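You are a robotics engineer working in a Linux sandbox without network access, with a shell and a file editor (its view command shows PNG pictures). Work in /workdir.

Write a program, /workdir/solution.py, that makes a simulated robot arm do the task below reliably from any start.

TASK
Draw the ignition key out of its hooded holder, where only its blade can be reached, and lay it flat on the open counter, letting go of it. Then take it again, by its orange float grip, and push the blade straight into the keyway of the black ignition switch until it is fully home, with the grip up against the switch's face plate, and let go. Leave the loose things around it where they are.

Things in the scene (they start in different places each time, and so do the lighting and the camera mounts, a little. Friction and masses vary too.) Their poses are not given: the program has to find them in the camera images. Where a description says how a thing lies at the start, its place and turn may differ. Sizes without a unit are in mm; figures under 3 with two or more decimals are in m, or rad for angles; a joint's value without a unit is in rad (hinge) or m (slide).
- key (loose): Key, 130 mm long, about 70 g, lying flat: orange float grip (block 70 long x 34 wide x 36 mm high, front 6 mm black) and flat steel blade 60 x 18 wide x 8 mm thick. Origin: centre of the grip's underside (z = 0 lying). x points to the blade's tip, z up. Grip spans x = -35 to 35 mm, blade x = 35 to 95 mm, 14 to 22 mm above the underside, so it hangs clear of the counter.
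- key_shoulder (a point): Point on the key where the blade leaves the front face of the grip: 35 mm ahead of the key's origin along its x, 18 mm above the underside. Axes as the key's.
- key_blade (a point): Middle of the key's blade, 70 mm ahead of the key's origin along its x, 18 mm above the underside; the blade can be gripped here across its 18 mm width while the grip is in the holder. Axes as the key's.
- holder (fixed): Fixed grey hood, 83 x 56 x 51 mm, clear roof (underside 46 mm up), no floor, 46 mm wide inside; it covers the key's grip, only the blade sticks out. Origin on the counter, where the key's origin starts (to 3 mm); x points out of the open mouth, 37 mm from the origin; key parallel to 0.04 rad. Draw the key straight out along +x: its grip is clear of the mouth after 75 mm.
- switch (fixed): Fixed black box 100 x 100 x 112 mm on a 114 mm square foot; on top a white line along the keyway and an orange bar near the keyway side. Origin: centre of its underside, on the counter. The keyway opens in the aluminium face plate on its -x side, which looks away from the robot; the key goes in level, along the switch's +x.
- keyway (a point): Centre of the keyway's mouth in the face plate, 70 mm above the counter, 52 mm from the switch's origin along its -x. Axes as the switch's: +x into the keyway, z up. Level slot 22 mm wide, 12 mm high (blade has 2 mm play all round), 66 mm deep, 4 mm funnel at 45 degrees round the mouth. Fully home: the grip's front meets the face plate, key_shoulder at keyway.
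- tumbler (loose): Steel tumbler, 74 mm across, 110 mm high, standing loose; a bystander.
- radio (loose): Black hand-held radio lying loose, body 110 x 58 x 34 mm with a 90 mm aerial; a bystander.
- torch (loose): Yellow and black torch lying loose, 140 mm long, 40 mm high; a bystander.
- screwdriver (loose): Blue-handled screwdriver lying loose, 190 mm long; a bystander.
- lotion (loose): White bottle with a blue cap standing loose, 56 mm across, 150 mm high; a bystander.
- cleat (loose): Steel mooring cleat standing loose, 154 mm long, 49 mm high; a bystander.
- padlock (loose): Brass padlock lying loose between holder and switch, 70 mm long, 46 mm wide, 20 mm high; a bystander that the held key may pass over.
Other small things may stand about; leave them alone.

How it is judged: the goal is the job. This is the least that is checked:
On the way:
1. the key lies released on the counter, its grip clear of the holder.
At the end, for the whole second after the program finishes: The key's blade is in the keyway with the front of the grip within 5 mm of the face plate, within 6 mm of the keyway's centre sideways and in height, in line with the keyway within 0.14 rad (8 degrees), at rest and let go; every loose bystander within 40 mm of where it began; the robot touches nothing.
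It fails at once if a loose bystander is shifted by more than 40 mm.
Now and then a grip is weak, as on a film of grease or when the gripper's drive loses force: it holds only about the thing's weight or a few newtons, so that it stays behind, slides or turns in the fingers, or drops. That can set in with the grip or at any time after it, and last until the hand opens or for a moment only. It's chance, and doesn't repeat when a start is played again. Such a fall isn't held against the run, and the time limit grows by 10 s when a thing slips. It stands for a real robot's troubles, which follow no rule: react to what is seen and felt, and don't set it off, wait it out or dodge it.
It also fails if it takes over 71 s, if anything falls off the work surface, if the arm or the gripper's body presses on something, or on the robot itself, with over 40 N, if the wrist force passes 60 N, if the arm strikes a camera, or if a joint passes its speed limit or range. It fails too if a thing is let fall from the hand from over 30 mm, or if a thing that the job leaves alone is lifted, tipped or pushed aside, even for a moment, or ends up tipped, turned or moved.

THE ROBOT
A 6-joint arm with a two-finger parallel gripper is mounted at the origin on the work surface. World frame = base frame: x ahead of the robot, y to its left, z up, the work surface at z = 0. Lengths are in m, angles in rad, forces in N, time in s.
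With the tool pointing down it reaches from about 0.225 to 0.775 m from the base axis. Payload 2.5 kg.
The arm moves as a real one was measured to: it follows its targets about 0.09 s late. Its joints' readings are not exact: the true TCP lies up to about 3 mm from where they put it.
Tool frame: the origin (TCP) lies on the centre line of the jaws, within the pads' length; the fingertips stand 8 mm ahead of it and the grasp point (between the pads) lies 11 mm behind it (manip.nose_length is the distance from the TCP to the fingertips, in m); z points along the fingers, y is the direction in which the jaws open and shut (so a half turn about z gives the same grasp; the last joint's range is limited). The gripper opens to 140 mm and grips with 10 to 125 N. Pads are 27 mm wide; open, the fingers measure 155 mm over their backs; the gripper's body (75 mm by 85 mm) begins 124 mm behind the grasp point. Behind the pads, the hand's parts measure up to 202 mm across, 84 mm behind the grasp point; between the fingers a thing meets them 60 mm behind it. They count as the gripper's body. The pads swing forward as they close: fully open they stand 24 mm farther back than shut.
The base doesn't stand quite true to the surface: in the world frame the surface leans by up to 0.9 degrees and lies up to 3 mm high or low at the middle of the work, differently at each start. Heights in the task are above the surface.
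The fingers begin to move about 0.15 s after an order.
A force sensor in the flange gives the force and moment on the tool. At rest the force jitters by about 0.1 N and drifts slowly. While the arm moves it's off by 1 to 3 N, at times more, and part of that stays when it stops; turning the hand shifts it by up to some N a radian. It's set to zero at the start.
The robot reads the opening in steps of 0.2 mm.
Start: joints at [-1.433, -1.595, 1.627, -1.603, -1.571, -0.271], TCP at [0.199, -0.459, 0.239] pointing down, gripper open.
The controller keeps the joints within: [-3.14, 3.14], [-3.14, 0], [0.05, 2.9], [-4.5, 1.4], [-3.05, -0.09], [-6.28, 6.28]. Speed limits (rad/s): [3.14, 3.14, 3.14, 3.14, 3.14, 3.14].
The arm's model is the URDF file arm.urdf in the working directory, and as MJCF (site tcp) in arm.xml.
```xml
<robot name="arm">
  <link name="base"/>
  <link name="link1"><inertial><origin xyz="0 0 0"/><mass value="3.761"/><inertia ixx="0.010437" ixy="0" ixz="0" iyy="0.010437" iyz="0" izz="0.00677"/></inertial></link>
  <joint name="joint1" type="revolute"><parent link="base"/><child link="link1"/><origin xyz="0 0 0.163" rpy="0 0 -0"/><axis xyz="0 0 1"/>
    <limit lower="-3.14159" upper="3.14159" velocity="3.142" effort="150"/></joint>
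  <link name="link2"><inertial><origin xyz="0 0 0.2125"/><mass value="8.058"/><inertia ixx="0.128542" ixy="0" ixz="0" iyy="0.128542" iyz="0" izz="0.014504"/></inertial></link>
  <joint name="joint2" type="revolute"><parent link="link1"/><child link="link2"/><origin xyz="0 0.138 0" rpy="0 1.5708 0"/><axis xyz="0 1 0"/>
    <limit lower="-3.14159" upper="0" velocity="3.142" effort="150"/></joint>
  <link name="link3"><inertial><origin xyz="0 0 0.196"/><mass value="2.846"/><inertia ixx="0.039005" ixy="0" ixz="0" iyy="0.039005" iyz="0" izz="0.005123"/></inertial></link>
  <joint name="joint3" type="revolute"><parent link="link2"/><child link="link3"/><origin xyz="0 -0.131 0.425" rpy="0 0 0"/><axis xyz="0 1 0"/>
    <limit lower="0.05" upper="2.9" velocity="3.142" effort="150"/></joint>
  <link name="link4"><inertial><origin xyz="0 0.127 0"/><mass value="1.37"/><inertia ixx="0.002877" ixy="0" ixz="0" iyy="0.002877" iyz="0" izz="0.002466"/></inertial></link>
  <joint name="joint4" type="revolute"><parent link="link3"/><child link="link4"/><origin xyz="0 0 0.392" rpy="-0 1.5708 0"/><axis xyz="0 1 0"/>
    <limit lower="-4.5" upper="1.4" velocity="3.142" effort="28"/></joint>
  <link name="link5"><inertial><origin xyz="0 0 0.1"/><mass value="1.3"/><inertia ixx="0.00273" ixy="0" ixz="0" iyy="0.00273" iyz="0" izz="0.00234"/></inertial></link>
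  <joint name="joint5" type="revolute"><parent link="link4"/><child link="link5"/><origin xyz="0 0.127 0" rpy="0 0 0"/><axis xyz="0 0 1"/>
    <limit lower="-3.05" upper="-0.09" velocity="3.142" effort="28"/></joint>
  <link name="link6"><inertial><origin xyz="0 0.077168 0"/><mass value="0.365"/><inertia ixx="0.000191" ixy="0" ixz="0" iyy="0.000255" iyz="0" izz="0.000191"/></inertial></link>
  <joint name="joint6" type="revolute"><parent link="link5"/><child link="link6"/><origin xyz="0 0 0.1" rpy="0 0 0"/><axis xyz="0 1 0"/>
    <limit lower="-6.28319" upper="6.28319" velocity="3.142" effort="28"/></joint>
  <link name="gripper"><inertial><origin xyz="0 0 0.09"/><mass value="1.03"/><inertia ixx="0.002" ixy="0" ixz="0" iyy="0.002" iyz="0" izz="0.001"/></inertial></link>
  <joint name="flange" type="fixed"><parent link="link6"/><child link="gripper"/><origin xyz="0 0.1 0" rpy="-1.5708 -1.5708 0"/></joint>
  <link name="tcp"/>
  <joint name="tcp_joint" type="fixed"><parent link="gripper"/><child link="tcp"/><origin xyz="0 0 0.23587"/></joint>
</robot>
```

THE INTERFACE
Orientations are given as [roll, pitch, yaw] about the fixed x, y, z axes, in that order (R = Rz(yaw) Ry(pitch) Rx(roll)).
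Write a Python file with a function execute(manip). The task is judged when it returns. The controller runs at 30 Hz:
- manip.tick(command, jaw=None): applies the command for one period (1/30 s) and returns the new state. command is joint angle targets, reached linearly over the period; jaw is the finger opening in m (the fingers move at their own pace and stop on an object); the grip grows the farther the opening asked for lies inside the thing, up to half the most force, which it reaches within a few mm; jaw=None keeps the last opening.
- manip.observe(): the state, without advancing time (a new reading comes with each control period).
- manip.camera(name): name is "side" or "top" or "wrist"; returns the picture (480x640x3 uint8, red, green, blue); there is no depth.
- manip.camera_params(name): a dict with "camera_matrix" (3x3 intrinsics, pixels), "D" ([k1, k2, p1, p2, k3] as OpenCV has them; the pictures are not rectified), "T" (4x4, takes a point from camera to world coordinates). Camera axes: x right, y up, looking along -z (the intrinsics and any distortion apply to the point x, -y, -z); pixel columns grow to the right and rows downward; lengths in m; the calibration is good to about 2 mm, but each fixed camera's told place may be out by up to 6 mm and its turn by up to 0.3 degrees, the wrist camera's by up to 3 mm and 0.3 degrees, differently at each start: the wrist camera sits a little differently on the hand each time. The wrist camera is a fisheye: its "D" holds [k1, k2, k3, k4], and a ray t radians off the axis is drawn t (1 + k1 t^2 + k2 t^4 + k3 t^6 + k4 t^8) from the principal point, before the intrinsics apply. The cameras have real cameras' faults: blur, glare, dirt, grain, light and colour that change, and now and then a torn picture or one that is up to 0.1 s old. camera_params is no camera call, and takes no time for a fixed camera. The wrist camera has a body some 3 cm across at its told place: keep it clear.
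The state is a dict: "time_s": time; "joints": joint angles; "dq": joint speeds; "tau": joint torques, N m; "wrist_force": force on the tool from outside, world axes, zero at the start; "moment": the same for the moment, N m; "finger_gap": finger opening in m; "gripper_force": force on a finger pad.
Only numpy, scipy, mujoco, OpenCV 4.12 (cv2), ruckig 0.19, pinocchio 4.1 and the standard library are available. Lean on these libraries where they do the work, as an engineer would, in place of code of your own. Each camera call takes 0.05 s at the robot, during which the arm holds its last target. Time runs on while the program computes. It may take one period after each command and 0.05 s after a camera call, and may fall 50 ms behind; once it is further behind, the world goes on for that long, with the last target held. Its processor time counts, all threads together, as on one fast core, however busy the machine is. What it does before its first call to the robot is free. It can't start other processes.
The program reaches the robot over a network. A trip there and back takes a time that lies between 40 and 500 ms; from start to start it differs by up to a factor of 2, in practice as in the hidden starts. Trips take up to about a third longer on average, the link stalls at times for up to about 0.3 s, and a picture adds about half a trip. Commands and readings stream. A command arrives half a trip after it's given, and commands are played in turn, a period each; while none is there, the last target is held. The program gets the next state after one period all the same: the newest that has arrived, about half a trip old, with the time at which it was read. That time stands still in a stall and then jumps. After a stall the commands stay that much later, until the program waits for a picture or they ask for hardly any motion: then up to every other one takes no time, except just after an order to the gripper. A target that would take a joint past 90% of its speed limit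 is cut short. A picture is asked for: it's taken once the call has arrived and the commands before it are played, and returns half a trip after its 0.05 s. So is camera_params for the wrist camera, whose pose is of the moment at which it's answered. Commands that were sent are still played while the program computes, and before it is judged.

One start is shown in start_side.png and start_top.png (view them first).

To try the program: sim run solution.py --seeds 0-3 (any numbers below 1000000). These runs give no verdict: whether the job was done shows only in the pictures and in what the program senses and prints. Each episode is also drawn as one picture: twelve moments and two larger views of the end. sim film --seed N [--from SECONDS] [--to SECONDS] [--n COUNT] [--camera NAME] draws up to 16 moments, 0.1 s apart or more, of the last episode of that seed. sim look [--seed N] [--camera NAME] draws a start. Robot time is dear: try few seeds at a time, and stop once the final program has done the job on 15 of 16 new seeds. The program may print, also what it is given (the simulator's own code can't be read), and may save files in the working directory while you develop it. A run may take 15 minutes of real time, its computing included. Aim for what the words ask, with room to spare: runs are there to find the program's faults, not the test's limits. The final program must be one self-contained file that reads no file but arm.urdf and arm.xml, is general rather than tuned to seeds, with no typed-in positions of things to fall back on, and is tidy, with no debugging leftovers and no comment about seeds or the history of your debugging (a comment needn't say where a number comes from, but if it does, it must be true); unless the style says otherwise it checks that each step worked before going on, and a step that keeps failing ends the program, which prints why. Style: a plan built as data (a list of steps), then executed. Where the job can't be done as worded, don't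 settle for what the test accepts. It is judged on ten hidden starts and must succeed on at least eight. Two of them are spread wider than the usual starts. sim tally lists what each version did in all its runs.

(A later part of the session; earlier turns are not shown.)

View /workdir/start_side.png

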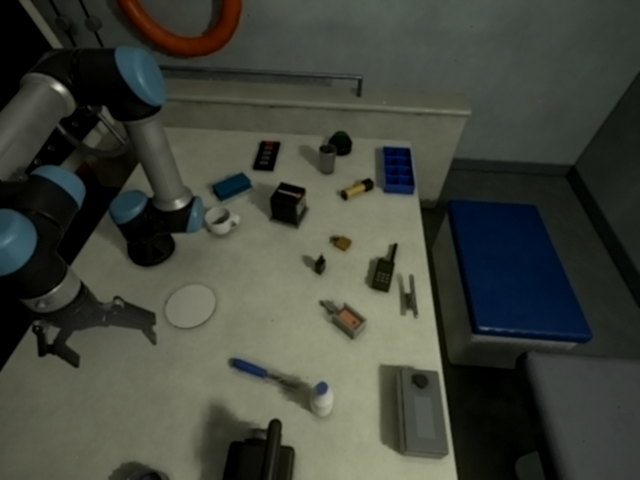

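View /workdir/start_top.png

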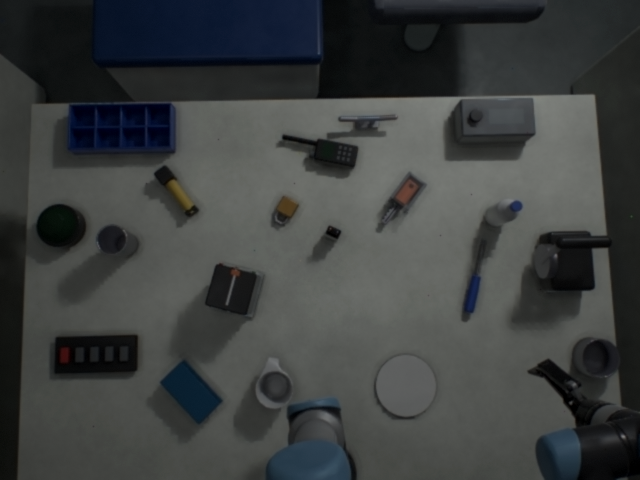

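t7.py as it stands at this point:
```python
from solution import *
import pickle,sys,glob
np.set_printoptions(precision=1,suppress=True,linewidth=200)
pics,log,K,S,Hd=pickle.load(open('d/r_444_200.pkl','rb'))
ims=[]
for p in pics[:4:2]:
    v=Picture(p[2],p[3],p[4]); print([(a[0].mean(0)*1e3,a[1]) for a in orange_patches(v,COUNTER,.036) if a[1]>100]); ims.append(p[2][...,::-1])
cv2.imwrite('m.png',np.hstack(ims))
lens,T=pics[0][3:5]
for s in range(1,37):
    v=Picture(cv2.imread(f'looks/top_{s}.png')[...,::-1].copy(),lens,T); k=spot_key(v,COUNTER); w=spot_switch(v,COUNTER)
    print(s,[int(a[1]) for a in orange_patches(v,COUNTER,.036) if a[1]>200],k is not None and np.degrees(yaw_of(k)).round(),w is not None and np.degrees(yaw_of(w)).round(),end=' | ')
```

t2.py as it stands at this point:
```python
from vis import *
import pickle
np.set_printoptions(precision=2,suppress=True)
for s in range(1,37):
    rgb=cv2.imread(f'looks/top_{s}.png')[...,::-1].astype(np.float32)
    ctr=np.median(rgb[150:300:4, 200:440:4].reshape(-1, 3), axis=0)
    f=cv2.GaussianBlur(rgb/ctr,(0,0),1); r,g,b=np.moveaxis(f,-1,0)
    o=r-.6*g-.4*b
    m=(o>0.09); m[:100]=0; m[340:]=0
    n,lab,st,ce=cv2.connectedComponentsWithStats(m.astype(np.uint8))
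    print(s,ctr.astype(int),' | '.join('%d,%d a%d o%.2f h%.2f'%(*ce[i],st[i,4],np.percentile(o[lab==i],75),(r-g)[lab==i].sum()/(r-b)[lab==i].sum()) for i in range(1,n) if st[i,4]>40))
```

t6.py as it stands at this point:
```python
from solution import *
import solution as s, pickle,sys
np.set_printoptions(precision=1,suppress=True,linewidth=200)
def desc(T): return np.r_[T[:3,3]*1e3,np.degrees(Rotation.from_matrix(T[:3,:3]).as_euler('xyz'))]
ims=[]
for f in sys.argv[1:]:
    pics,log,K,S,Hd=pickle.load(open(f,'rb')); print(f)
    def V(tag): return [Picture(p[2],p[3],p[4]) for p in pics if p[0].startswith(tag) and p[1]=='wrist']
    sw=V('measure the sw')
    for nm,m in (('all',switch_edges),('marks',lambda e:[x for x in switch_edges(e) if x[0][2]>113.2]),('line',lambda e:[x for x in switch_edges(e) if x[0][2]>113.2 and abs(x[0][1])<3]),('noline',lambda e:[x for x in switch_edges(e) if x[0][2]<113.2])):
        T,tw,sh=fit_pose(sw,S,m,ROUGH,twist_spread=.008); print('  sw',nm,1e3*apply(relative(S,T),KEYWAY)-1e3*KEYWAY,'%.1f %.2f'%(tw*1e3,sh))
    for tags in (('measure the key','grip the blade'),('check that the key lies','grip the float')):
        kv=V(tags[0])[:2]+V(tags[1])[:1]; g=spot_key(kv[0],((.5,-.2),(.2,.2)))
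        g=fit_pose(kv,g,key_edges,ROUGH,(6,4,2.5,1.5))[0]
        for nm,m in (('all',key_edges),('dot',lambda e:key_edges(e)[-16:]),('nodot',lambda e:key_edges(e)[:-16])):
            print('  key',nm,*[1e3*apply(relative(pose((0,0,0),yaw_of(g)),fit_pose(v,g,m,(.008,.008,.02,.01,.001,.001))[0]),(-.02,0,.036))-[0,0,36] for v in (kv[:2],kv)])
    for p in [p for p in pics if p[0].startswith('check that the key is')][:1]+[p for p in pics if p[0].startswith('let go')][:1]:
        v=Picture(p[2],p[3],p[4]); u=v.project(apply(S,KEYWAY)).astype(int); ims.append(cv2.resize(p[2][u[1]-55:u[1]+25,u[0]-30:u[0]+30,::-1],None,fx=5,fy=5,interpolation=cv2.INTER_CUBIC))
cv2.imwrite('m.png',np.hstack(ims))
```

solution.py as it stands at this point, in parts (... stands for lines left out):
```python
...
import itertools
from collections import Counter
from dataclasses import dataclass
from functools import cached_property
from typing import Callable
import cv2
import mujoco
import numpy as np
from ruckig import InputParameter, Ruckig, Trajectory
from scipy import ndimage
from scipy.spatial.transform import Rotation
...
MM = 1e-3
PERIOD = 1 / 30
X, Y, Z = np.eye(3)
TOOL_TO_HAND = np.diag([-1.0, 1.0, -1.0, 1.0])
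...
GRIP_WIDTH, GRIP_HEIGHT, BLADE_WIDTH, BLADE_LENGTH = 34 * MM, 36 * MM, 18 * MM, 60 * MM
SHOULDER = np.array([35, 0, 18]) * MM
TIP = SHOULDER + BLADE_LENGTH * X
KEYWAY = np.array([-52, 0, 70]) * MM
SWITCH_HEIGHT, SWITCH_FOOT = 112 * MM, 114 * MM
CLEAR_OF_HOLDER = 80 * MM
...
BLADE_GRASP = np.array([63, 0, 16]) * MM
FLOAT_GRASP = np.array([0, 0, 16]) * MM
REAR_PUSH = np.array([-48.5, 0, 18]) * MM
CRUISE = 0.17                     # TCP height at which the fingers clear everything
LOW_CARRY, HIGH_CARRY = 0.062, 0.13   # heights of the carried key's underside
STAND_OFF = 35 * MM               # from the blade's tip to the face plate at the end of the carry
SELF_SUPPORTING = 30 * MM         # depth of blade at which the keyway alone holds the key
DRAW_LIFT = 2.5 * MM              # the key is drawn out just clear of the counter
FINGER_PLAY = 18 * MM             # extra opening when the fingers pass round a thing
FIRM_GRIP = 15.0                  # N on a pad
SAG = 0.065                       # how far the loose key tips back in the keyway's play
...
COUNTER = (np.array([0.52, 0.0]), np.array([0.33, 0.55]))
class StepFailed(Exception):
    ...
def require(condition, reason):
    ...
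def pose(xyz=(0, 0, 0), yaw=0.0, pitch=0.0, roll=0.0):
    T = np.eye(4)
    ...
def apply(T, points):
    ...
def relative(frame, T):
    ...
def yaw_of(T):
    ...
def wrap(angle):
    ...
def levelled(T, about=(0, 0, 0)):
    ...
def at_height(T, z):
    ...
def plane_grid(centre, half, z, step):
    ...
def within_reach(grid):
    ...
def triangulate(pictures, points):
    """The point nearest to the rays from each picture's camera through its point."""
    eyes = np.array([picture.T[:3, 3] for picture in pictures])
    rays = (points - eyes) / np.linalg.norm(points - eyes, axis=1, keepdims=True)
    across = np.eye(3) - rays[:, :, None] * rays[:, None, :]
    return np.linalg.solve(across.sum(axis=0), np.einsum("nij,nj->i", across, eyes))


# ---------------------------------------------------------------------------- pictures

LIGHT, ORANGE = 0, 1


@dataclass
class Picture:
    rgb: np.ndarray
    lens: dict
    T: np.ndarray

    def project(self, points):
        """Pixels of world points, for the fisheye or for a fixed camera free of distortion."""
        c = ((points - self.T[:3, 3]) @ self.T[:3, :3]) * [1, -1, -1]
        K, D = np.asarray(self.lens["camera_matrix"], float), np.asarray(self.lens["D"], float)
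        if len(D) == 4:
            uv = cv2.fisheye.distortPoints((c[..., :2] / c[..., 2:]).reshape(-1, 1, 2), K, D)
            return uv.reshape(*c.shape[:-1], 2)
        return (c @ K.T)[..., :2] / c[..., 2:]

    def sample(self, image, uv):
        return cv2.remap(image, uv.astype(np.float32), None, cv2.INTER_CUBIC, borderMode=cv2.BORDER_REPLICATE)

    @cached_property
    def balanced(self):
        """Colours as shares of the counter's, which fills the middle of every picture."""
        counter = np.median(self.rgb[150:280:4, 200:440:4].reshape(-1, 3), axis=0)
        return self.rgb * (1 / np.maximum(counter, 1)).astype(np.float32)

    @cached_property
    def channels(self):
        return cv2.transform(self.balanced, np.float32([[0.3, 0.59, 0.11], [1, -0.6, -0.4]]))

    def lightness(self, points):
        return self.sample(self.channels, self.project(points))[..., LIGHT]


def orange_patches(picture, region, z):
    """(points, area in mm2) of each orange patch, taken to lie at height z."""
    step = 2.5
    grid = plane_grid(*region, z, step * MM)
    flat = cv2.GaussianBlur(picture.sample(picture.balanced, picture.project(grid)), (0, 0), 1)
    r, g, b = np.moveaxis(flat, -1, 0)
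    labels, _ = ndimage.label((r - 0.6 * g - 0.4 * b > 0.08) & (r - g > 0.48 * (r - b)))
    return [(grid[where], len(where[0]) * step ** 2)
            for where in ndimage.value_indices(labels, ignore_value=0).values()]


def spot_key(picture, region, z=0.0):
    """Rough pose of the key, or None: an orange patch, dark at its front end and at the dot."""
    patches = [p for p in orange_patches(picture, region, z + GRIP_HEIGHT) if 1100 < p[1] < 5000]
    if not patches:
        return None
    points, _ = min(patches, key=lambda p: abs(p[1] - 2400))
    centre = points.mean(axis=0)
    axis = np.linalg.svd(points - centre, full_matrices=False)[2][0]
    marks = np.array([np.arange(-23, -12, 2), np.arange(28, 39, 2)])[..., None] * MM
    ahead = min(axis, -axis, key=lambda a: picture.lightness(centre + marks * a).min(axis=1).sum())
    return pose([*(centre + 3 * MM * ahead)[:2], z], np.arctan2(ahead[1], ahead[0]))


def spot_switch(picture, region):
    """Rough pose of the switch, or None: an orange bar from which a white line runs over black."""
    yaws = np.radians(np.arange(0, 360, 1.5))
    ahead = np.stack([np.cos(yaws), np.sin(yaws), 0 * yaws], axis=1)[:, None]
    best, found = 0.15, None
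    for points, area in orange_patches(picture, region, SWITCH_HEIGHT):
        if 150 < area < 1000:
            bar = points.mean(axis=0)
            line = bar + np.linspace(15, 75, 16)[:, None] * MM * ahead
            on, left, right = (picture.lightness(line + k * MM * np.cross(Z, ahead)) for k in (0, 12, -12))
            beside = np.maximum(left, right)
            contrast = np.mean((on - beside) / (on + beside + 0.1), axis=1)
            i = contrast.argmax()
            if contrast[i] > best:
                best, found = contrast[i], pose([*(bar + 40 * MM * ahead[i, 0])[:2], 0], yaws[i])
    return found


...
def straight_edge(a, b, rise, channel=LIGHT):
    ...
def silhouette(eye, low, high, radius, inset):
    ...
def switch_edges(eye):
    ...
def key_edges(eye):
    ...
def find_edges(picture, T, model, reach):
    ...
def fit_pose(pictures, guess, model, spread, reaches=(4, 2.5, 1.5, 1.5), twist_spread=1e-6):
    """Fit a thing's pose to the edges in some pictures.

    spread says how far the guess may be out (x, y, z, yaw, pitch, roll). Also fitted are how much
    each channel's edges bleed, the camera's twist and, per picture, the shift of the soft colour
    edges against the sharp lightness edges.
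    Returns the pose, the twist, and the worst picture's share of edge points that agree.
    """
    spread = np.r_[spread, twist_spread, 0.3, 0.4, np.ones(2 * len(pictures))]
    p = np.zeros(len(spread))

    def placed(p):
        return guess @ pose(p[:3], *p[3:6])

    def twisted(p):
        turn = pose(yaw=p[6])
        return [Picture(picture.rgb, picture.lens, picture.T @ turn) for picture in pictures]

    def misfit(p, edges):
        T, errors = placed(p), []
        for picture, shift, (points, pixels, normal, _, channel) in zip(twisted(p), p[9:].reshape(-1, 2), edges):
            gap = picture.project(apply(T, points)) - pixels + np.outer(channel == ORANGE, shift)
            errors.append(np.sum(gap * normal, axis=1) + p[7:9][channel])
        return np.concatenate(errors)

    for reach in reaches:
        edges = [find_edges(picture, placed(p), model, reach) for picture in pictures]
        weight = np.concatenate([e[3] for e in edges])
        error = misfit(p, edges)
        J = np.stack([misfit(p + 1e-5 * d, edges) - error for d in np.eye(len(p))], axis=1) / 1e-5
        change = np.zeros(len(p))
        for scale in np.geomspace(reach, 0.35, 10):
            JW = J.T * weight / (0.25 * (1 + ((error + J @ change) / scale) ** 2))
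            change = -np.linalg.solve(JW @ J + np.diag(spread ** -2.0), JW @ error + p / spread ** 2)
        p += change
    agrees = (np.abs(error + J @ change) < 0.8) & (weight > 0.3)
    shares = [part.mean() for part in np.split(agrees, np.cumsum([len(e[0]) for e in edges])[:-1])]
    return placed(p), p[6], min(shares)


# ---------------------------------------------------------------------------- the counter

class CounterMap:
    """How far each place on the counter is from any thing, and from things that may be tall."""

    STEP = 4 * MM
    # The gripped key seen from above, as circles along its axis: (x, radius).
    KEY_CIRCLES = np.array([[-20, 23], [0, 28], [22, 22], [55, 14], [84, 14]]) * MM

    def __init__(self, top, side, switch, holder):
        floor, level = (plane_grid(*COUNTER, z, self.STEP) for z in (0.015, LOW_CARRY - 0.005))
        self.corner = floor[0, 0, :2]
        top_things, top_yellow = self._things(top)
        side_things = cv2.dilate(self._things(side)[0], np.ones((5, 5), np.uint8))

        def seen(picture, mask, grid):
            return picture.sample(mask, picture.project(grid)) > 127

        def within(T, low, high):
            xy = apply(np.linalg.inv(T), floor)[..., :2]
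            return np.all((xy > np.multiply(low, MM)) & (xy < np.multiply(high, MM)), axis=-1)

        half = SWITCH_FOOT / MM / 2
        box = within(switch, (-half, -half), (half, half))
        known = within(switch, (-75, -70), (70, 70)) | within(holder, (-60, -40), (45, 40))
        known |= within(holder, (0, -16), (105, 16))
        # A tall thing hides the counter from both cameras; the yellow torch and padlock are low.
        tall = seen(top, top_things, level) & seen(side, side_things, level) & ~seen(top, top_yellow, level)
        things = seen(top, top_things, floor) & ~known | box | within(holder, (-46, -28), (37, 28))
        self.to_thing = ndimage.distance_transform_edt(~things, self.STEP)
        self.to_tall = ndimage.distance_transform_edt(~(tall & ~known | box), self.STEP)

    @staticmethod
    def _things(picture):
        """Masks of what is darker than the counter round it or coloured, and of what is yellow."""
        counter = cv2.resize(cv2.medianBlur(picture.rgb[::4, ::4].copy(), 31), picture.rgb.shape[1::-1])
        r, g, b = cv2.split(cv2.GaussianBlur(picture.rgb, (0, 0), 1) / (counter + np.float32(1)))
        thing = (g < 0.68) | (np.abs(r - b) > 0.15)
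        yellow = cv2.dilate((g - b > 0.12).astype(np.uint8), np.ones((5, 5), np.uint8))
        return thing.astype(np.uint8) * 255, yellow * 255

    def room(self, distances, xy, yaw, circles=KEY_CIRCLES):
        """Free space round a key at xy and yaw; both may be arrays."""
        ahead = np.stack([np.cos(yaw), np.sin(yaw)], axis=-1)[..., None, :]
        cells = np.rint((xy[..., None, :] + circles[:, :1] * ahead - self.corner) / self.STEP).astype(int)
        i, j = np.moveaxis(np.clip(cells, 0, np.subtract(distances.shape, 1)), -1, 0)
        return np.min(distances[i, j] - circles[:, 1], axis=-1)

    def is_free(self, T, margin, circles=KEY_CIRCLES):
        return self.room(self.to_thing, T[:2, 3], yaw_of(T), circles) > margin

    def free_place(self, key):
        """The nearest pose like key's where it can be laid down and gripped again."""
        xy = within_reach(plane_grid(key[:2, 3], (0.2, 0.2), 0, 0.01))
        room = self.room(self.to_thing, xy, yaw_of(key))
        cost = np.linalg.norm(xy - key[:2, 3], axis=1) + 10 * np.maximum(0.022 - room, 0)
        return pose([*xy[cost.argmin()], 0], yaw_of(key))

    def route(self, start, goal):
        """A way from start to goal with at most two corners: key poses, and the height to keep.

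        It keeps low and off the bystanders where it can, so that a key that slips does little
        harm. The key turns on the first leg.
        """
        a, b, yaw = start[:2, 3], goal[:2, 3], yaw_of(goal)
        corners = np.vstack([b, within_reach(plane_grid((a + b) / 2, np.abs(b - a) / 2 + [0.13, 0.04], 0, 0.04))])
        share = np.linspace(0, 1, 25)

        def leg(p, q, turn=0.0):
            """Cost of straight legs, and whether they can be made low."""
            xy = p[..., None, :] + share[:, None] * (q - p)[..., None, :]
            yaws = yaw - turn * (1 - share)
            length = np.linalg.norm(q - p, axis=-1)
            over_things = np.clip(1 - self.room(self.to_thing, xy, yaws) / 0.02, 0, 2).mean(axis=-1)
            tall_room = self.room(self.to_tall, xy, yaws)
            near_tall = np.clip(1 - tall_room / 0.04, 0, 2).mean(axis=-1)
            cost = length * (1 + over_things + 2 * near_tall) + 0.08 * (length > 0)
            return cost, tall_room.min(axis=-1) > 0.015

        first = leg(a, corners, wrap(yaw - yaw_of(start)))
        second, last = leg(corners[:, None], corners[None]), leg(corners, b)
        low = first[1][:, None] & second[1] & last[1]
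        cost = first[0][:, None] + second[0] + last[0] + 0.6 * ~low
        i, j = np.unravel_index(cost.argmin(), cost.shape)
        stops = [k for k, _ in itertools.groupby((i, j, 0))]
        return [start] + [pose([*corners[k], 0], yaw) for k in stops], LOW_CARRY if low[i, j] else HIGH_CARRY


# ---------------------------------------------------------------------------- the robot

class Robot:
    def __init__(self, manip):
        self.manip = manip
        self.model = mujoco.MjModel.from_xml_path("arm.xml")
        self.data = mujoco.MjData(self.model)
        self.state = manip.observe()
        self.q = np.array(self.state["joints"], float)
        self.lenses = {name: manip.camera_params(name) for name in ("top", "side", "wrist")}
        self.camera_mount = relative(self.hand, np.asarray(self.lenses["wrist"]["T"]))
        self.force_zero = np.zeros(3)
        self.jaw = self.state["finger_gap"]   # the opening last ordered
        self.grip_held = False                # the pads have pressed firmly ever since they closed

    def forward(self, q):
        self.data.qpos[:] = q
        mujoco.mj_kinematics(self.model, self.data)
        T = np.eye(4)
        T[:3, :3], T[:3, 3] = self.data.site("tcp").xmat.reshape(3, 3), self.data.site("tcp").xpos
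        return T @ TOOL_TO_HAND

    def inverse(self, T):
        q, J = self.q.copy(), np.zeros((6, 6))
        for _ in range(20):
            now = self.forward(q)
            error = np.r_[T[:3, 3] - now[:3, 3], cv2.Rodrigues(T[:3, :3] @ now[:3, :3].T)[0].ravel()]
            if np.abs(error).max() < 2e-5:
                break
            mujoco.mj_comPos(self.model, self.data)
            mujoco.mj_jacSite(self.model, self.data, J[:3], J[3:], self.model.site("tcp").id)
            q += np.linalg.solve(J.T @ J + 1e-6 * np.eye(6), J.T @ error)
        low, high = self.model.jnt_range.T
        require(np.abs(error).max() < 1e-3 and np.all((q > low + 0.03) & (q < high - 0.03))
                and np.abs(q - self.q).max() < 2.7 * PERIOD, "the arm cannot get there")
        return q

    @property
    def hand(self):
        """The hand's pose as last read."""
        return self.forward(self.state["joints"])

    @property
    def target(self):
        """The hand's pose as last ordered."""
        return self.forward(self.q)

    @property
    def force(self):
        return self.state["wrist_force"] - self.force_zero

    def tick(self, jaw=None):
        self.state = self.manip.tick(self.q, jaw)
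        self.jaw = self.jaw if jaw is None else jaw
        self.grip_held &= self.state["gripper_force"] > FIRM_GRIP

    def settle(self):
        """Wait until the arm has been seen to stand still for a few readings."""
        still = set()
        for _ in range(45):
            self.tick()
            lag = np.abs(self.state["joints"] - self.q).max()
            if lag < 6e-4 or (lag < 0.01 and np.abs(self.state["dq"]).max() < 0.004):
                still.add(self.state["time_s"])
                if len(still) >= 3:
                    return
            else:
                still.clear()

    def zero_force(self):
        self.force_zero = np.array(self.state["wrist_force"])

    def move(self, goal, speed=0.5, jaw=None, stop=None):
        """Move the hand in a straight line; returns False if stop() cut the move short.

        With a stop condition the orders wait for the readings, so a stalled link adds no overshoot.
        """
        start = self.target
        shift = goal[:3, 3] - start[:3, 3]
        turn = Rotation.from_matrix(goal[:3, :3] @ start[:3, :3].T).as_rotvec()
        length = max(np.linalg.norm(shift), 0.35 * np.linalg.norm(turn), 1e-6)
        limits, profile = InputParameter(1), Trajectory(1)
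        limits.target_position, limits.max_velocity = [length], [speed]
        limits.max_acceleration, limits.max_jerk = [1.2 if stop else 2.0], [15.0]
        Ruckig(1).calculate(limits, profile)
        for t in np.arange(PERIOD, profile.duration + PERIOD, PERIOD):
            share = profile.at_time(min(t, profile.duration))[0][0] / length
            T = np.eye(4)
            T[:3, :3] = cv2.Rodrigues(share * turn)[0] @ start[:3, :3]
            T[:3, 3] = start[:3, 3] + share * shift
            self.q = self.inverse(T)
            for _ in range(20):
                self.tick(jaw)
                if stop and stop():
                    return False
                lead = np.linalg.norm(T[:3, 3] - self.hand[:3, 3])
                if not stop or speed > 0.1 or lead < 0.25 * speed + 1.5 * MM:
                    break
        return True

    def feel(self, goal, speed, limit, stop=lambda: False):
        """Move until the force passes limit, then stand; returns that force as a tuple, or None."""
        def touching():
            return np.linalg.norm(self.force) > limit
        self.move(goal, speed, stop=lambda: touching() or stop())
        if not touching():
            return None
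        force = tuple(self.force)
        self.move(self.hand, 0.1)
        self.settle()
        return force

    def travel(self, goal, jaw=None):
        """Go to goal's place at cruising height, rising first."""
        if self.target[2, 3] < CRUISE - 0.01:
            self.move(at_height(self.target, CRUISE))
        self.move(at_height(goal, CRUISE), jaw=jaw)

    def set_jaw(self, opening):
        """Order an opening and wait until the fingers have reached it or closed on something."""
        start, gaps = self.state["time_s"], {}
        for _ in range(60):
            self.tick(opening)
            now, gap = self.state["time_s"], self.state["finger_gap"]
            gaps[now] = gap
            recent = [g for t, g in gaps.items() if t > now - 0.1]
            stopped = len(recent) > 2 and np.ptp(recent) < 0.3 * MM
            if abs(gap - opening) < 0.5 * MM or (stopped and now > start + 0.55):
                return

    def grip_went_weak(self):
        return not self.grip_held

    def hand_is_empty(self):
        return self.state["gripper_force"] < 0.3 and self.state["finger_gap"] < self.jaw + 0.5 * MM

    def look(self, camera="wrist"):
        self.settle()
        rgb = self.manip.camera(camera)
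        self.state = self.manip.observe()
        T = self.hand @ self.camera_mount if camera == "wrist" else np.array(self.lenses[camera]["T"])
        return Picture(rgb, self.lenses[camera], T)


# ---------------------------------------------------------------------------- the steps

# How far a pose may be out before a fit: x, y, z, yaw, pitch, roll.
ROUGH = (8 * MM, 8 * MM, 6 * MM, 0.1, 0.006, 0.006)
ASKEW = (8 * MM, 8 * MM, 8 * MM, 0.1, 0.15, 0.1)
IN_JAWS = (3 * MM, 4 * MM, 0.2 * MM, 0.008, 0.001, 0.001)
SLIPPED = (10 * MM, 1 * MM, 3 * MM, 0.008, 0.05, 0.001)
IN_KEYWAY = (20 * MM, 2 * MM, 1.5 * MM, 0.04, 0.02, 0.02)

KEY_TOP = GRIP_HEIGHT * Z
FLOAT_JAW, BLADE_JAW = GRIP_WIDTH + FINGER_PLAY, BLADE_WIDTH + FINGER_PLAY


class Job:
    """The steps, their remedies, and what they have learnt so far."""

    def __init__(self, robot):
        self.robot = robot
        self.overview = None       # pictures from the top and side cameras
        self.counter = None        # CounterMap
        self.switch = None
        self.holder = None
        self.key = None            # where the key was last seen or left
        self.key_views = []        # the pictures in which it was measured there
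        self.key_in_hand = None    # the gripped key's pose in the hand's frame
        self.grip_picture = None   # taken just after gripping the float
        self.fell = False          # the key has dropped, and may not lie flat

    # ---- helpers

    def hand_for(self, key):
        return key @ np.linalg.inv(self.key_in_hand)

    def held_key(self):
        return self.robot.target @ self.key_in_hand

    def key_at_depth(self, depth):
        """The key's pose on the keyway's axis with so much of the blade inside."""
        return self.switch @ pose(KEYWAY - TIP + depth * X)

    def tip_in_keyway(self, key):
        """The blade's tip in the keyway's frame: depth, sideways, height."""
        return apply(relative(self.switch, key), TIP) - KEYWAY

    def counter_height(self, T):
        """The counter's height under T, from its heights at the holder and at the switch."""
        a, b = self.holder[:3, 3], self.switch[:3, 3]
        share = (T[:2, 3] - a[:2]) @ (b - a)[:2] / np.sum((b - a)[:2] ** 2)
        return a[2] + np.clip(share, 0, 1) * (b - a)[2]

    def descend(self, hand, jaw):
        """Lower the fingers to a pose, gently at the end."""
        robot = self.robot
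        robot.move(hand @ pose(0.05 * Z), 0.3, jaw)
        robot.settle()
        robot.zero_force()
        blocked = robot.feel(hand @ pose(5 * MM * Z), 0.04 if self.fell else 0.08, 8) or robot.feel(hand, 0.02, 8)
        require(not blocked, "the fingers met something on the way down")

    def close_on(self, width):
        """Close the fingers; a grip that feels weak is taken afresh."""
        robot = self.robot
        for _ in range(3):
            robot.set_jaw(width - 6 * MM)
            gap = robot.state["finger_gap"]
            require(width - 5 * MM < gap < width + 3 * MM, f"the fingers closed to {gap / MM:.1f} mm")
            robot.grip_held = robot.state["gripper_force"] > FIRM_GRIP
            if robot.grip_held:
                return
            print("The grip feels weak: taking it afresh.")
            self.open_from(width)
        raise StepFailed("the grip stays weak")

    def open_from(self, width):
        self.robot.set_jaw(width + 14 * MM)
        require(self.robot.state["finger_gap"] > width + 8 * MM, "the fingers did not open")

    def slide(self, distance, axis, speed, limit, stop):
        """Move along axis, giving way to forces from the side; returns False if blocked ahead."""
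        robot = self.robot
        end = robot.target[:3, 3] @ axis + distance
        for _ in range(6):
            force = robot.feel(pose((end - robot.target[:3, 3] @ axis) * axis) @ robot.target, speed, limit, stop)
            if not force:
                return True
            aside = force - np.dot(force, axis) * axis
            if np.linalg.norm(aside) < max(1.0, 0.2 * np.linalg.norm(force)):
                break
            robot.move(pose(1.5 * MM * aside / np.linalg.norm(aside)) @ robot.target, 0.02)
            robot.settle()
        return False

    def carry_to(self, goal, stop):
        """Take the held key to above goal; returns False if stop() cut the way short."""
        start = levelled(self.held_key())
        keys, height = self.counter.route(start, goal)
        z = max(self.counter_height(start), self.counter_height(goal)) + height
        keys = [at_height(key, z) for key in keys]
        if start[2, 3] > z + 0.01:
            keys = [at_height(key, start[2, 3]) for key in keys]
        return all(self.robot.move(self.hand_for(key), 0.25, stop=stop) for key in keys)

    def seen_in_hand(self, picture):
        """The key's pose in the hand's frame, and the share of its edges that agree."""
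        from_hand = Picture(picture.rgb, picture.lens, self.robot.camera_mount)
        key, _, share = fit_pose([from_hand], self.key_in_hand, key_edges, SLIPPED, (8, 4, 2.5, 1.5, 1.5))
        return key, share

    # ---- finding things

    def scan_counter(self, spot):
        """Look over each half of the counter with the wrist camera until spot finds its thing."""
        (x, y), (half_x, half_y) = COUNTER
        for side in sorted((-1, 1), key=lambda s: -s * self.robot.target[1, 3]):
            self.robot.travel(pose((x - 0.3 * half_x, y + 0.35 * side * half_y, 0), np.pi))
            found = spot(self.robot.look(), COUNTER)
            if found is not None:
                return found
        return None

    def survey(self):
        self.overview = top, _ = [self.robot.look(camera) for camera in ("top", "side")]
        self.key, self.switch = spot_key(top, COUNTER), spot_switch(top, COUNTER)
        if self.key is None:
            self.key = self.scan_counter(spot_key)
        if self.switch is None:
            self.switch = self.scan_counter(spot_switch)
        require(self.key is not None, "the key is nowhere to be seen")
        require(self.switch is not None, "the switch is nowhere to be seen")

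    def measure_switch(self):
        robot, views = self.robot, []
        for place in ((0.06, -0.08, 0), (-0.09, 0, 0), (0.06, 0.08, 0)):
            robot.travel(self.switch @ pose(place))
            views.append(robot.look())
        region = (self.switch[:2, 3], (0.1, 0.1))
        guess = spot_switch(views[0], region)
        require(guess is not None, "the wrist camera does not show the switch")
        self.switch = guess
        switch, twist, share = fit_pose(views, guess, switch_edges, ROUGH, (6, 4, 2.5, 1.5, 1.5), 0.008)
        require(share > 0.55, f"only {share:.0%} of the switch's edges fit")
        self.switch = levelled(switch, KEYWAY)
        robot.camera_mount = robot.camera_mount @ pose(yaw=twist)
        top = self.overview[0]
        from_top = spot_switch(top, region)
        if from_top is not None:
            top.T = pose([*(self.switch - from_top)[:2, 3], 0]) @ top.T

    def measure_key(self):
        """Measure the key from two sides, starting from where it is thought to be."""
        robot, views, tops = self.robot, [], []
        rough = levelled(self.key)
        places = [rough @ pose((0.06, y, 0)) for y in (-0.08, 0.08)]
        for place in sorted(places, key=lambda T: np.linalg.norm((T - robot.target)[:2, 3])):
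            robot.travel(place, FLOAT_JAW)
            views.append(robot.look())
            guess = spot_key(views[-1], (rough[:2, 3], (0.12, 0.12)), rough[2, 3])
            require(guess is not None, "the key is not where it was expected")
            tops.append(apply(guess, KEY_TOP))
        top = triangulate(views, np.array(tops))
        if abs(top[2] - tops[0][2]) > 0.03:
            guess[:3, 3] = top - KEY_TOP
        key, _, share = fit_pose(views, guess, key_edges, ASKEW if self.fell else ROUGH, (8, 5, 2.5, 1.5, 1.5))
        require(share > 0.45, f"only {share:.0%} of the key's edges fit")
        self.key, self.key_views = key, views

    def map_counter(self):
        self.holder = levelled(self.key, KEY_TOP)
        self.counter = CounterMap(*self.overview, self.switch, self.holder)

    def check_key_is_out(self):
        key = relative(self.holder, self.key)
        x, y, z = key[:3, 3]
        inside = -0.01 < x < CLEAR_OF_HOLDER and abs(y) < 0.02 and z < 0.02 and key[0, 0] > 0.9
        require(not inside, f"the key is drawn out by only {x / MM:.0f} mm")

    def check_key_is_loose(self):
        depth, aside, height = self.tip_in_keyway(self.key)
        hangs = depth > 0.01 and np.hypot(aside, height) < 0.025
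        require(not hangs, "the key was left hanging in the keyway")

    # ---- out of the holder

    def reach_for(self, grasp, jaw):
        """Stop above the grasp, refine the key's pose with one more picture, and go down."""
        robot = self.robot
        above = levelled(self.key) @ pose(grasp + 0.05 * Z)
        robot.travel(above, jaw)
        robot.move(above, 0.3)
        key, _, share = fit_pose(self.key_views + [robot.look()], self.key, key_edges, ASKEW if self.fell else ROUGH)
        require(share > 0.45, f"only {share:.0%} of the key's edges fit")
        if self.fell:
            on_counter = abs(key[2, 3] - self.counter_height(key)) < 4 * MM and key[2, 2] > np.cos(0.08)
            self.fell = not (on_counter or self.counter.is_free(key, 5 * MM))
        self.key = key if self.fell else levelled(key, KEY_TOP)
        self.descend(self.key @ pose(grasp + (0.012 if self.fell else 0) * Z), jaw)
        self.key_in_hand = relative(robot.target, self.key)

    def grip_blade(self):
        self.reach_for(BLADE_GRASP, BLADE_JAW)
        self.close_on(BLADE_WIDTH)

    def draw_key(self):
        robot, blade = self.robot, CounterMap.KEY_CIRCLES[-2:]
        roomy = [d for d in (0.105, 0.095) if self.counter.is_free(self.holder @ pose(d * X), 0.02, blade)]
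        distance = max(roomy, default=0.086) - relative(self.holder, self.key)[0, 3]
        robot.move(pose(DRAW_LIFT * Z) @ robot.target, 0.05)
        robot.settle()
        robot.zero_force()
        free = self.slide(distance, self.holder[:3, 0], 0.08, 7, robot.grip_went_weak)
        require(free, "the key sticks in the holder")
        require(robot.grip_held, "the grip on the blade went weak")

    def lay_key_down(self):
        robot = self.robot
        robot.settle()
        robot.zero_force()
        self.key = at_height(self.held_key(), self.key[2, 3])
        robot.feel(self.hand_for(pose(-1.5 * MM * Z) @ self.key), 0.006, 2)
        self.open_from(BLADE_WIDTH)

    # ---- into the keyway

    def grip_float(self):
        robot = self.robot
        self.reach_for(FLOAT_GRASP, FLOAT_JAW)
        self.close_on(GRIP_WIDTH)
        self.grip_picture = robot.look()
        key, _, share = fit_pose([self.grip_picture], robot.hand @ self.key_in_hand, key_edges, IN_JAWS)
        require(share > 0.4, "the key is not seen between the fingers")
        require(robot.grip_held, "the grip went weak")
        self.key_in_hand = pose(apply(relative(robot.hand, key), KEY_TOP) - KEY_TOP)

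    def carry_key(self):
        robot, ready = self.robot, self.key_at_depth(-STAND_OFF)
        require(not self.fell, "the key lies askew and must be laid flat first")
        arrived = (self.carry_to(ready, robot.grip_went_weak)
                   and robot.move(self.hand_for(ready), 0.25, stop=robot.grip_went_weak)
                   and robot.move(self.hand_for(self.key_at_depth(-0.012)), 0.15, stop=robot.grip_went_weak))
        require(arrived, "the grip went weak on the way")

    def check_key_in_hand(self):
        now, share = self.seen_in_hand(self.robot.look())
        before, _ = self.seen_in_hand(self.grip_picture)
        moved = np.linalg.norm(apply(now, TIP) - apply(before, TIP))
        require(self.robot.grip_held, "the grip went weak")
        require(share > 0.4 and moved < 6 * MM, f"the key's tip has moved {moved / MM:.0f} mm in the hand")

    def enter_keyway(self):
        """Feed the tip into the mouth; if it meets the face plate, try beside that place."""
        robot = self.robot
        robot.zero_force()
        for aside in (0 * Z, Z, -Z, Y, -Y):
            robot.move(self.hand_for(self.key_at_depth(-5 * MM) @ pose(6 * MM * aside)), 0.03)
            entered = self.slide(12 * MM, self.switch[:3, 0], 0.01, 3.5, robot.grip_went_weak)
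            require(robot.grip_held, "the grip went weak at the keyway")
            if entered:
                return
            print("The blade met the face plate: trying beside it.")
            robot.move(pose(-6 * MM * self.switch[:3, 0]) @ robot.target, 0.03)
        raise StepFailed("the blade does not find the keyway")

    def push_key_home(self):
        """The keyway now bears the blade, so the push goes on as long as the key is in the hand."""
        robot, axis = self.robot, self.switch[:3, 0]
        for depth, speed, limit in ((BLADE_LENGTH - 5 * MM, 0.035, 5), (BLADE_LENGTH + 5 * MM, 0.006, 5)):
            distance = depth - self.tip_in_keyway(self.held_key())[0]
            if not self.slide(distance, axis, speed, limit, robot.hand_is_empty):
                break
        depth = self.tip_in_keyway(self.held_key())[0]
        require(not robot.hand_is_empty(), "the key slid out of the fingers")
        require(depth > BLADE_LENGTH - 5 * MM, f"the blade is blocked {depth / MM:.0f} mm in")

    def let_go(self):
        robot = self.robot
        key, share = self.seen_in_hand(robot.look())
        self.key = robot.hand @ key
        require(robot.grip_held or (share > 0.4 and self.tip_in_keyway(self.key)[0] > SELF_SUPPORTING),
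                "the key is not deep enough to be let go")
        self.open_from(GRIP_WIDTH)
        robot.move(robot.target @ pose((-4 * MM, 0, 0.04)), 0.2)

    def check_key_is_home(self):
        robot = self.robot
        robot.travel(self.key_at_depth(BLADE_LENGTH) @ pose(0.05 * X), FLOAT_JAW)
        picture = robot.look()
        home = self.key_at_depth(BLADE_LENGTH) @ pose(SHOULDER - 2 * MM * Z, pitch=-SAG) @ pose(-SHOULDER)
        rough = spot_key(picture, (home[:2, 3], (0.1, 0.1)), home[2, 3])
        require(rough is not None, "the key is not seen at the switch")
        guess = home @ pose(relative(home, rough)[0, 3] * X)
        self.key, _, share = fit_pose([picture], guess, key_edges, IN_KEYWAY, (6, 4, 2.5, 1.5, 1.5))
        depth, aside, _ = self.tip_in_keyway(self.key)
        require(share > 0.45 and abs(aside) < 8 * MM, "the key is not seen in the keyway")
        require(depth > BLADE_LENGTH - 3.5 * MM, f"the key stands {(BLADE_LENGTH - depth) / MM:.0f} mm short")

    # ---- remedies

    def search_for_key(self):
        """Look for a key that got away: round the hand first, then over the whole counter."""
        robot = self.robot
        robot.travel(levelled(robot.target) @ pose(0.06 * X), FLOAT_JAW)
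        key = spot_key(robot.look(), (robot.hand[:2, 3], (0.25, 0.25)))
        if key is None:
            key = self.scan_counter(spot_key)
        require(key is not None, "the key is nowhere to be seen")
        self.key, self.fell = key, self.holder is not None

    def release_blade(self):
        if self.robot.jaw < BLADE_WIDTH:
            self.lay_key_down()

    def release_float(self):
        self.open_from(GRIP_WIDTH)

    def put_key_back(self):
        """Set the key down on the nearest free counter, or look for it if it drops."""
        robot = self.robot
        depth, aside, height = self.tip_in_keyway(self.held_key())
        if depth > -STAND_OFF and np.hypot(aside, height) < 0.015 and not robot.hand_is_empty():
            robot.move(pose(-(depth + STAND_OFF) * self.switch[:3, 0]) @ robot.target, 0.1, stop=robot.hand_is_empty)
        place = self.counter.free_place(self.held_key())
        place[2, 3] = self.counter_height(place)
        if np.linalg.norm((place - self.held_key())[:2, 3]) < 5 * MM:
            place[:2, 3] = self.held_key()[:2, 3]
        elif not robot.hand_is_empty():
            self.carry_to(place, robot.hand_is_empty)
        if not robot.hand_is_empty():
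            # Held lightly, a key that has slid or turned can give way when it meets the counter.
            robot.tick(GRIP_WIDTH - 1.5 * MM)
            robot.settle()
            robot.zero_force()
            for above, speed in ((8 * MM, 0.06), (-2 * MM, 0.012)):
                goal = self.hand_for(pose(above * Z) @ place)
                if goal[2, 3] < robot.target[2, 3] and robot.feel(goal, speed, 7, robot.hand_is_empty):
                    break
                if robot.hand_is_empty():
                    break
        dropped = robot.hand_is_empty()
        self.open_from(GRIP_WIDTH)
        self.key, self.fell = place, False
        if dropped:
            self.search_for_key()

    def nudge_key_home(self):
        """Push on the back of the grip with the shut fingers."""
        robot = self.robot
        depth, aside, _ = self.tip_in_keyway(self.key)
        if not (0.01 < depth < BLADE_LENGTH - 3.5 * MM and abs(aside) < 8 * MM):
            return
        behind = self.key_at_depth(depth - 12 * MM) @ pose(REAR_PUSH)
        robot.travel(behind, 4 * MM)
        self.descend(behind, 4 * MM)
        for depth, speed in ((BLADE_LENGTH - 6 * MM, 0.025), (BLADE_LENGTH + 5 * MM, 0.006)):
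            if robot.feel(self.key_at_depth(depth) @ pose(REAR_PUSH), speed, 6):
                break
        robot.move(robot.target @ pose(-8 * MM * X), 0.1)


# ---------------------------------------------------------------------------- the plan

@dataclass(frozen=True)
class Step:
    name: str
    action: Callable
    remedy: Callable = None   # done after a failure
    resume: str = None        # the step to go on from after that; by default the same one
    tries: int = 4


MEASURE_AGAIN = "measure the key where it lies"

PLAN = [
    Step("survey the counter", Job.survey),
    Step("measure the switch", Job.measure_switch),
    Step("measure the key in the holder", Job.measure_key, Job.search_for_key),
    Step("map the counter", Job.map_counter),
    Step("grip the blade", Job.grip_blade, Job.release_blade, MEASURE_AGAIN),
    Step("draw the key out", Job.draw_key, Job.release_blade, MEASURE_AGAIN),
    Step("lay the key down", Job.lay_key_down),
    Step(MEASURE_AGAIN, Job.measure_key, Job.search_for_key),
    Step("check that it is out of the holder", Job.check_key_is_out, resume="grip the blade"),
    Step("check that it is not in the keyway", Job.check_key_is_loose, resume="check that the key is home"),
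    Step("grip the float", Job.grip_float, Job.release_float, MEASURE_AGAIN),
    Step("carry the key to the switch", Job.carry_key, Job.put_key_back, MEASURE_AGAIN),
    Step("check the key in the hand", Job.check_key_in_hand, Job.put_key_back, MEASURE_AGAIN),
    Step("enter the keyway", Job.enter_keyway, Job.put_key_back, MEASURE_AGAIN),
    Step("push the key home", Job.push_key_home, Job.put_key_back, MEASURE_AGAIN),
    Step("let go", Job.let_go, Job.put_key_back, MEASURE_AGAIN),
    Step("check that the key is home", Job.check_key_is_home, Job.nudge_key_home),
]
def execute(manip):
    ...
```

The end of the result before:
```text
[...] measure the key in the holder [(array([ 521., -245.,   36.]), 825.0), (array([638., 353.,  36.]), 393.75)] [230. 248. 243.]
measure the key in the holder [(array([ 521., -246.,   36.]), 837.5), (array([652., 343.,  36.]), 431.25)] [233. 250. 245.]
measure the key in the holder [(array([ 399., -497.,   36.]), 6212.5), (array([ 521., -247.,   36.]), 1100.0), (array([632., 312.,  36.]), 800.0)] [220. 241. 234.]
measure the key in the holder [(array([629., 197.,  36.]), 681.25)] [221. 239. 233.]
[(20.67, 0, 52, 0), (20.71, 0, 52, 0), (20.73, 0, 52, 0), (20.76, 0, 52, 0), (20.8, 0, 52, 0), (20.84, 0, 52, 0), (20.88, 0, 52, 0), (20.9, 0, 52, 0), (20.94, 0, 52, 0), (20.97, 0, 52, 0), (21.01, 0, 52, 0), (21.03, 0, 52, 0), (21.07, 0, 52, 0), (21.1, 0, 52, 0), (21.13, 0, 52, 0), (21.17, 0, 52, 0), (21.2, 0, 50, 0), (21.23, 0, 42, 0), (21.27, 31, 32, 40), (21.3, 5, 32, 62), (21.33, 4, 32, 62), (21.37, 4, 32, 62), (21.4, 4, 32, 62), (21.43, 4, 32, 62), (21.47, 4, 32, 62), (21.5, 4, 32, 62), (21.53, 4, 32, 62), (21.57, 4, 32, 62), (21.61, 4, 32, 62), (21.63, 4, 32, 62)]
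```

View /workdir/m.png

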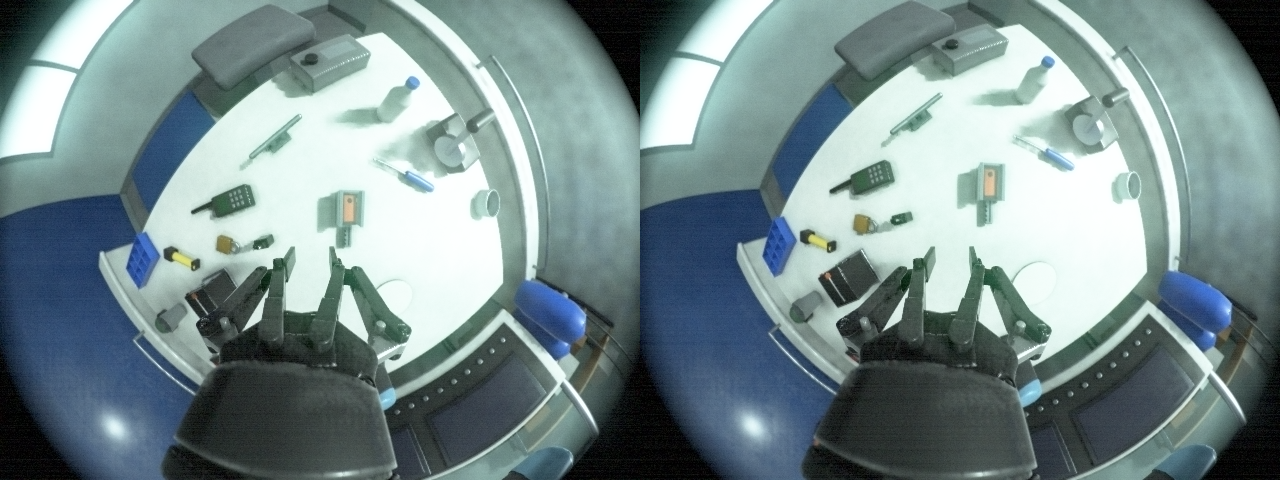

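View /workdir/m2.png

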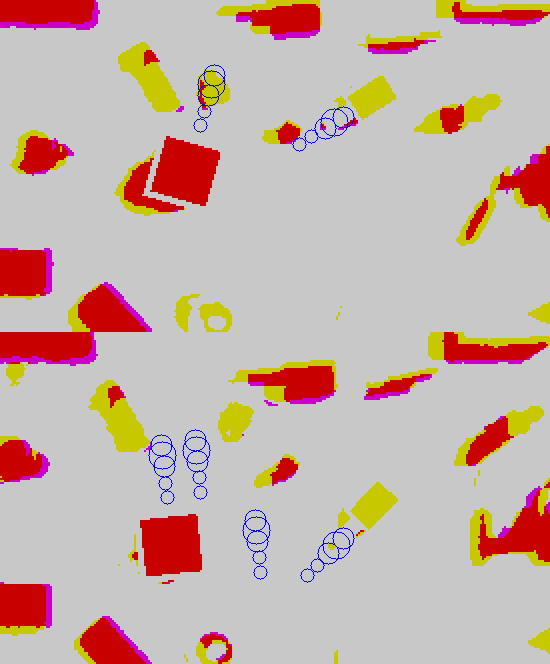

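```bash
cd /workdir; cat > ed3.py <<'E'
exec(open('edlib.py').read())
between('    @cached_property\n    def balanced','    @cached_property\n    def channels','''    @cached_property
    def balanced(self):
        """Colours as shares of the counter's, which fills the middle of every picture.

        The colour cast is taken from pixels that are not burnt out.
        """
        middle = self.rgb[130:300:2, 200:440:2].reshape(-1, 3).astype(np.float32) + 1
        light = middle.mean(axis=1)
        usable = (middle.max(axis=1) < 240) & (light > 0.5 * np.median(light))
        cast = np.median((middle / light[:, None])[usable], axis=0) if usable.sum() > 100 else np.ones(3)
        return self.rgb * (1 / (cast * np.median(light))).astype(np.float32)

''')
between('def orange_patches','def spot_switch','''def orange_patches(picture, region, z):
    """Orange patches taken to lie at height z: (centre, long axis, length, width, area in mm2).

    Too much light turns orange into pale yellow, so such patches are given after the others.
    """
    step = 2.5
    grid = plane_grid(*region, z, step * MM)
    flat = cv2.GaussianBlur(picture.sample(picture.balanced, picture.project(grid)), (0, 0), 1)
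    r, g, b = np.moveaxis(flat, -1, 0)
    warmth = r - 0.6 * g - 0.4 * b
    orange = (warmth > 0.08) & (r - g > 0.48 * (r - b))
    bleached = (warmth > 0.045) & (r - g > 0.15 * (r - b)) & (b > 0.62 * r) & (r > 0.85)
    for mask in (orange, orange | bleached):
        labels, _ = ndimage.label(mask)
        for where in ndimage.value_indices(labels, ignore_value=0).values():
            points = grid[where]
            if len(points) > 20:
                spreads, axes = np.linalg.eigh(np.cov(points.T))
                width, length = np.sqrt(12 * np.abs(spreads[1:])) / MM
                yield points.mean(axis=0), axes[:, 2], length, width, len(points) * step ** 2


def spot_key(picture, region, z=0.0):
    """Rough pose of the key, or None: an oblong orange patch, dark at its front end and at the dot."""
    for centre, axis, length, width, area in orange_patches(picture, region, z + GRIP_HEIGHT):
        if 50 < length < 95 and 22 < width < 58 and length > 1.3 * width and area > 0.8 * length * width:
            marks = np.array([np.arange(-23, -12, 2), np.arange(28, 39, 2)])[..., None] * MM
            ahead = min(axis, -axis, key=lambda a: picture.lightness(centre + marks * a).min(axis=1).sum())
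            return pose([*(centre + 3 * MM * ahead)[:2], z], np.arctan2(ahead[1], ahead[0]))
    return None


''')
rep('''    for points, area in orange_patches(picture, region, SWITCH_HEIGHT):
        if 150 < area < 1000:
            bar = points.mean(axis=0)
''','''    for bar, *_, area in orange_patches(picture, region, SWITCH_HEIGHT):
        if 150 < area < 1000:
''')
rep("known |= within(holder, (0, -16), (105, 16))","known |= within(holder, (0, -26), (105, 26))")
rep('''        things = seen(top, top_things, floor)''','''        tall = ndimage.binary_opening(tall & ~known, np.ones((3, 3)))
        things = seen(top, top_things, floor)''')
rep("~(tall & ~known | box)","~(tall | box)")
rep("g < 0.68","g < 0.62")
rep('''        self.fell = False          # the key has dropped, and may not lie flat
''','''        self.fell = False          # the key has dropped, and may not lie flat
        self.felt_home = False     # the grip has been felt to meet the face plate
''')
rep('''            if not self.slide(distance, axis, speed, limit, robot.hand_is_empty):
                break
''','''            self.felt_home = not self.slide(distance, axis, speed, limit, robot.hand_is_empty)
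            if self.felt_home:
                break
''')
rep('''        require(depth > BLADE_LENGTH - 3.5 * MM, f"the key stands {(BLADE_LENGTH - depth) / MM:.0f} mm short")''',
'''        short = BLADE_LENGTH - depth
        require(short < (5 if self.felt_home else 3) * MM, f"the key stands {short / MM:.0f} mm short of home")''')
rep('''        if not (0.01 < depth < BLADE_LENGTH - 3.5 * MM and abs(aside) < 8 * MM):''','''        if not (0.01 < depth < BLADE_LENGTH - 3 * MM and abs(aside) < 8 * MM):''')
rep('''            if robot.feel(self.key_at_depth(depth) @ pose(REAR_PUSH), speed, 6):
                break''','''            self.felt_home = bool(robot.feel(self.key_at_depth(depth) @ pose(REAR_PUSH), speed, 6))
            if self.felt_home:
                break''')
rep('''for depth, speed, limit in ((BLADE_LENGTH - 5 * MM, 0.035, 5), (BLADE_LENGTH + 5 * MM, 0.006, 5)):''','''for depth, speed in ((BLADE_LENGTH - 5 * MM, 0.035), (BLADE_LENGTH + 5 * MM, 0.006)):''')
rep("axis, speed, limit, robot.hand_is_empty)","axis, speed, 5, robot.hand_is_empty)")
done()
E
cat > edlib.py <<'E'
s=open('solution.py').read()
def rep(a,b):
    global s
    assert s.count(a)==1,(s.count(a),a); s=s.replace(a,b)
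def between(a,b,new):
    global s
    i=s.index(a); j=s.index(b,i); s=s[:i]+new+s[j:]
def done(): open('solution.py','w').write(s)
E
python3 ed3.py
cat > t11.py <<'E'
from solution import *
import pickle,glob
np.set_printoptions(precision=0,suppress=True,linewidth=200)
def expose(rgb,level,cast):
    lin=rgb.astype(float); m=np.median(lin[150:280,200:440]); return np.clip(lin*level/m*cast,0,255).astype(np.uint8)
VAR=[(None,1),(30,1),(255,[.92,1.02,1]),(290,[.92,1.03,1]),(320,[1,1,1]),(290,[1.05,1,.9]),(200,[.85,1,1.1])]
def test(name,v,spot,region,truth):
    out=''
    for lv,c in VAR:
        w=v if lv is None else Picture(expose(v.rgb,lv,np.array(c)),v.lens,v.T); k=spot(w,region)
        if truth is None: truth=k
        out+='-' if k is None else ('.' if np.linalg.norm((k-truth)[:2,3])<.02 and abs(wrap(yaw_of(k)-yaw_of(truth)))<.25 else 'F' if np.linalg.norm((k-truth)[:2,3])<.02 else 'X')
    return out
pics=pickle.load(open('d/r_444_200.pkl','rb'))[0]; lens,T=pics[0][3:5]
for s in range(1,37):
    v=Picture(cv2.imread(f'looks/top_{s}.png')[...,::-1].copy(),lens,T); print(s,test(s,v,spot_key,COUNTER,None),test(s,v,spot_switch,COUNTER,None),end=' | ')
print()
for f in sorted(glob.glob('d/r_*')):
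    pics,log,K,S,Hd=pickle.load(open(f,'rb')); print(f,end=' ')
    for p in pics:
        v=Picture(p[2],p[3],p[4])
        if p[1]=='top' and Hd is not None: print('T'+test(0,v,spot_key,COUNTER,Hd),end=' ')
        if p[0]=='measure the key in the holder': print('K'+test(0,v,spot_key,(p[5][:2,3],(.2,.2)),Hd),end=' ')
        if p[0]=='measure the switch': print('S'+test(0,v,spot_switch,(S[:2,3],(.1,.1)),S),end=' ')
        if p[0].startswith('measure the key wh') or p[0].startswith('check that the key lies'): print('L'+test(0,v,spot_key,(p[5][:2,3],(.25,.25)),None),end=' ')
    print()
E
python3 t11.py
```

```bash
cd /workdir; sim film --seed 33 --from 11 --to 24 --n 8 --camera wrist
```

```text
1 ...--.. ....... | 2 ....... ....... | 3 ....... ...F... | 4 ....... ....... | 5 .XXX-XX ....... | 6 .....-. ...-... | 7 ....... ...-... | 8 ..X.... ....... | 9 .....-. ...-... | 10 ....... ....... | 11 ....--. ...-... | 12 ....... ....... | 13 ..X.... ....... | 14 ....... ...-... | 15 ....... ....... | 16 ..X.--. ....... | 17 ....... ...-... | 18 ....-.. ....... | 19 ....... ....... | 20 ...X... ...--.. | 21 ....... ....... | 22 ....... ....... | 23 ....--. ....... | 24 ....-.. ....... | 25 ...X--X ....... | 26 ....... ...X-.. | 27 ....... ...-... | 28 ....... ....... | 29 ....... ....... | 30 ....... ....... | 31 ....... ....... | 32 ..X.... ....... | 33 ....... ...-... | 34 ....... ....... | 35 ....... ....... | 36 ..X.... ....... | 
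d/r_396_302.pkl T....... S..---.. S....... S...-... K....... K..X.... L...-... L..--... 
d/r_425_205.pkl T....... S..--... S....... S...-... K...X... K..X.... L...X... L..-X... 
d/r_444_200.pkl T...---. T....--. S..--... S....... S...X... K..XX... K....... L..X---. L...X... 
d/r_485_240.pkl T....--. S..---.. S....... S...--.. K..X.... K...XX.. L...--.. L..X--.. 
d/r_509_176.pkl T..X.... S..---.. S....... S...--.. K....... K..X.-.. L..---.. L..X--.. 
d/r_560_201.pkl S..---.. S....-.. S..---.. K.-.XX.X K.-.XX.- K.-XXX.. K.X.XX.- K.-XXX.- K..XXX.. K.X.X..- K.-XX..- K.-XXX.- K--...--
```

```text
picture: /workdir/pics/part_0_33.png
```

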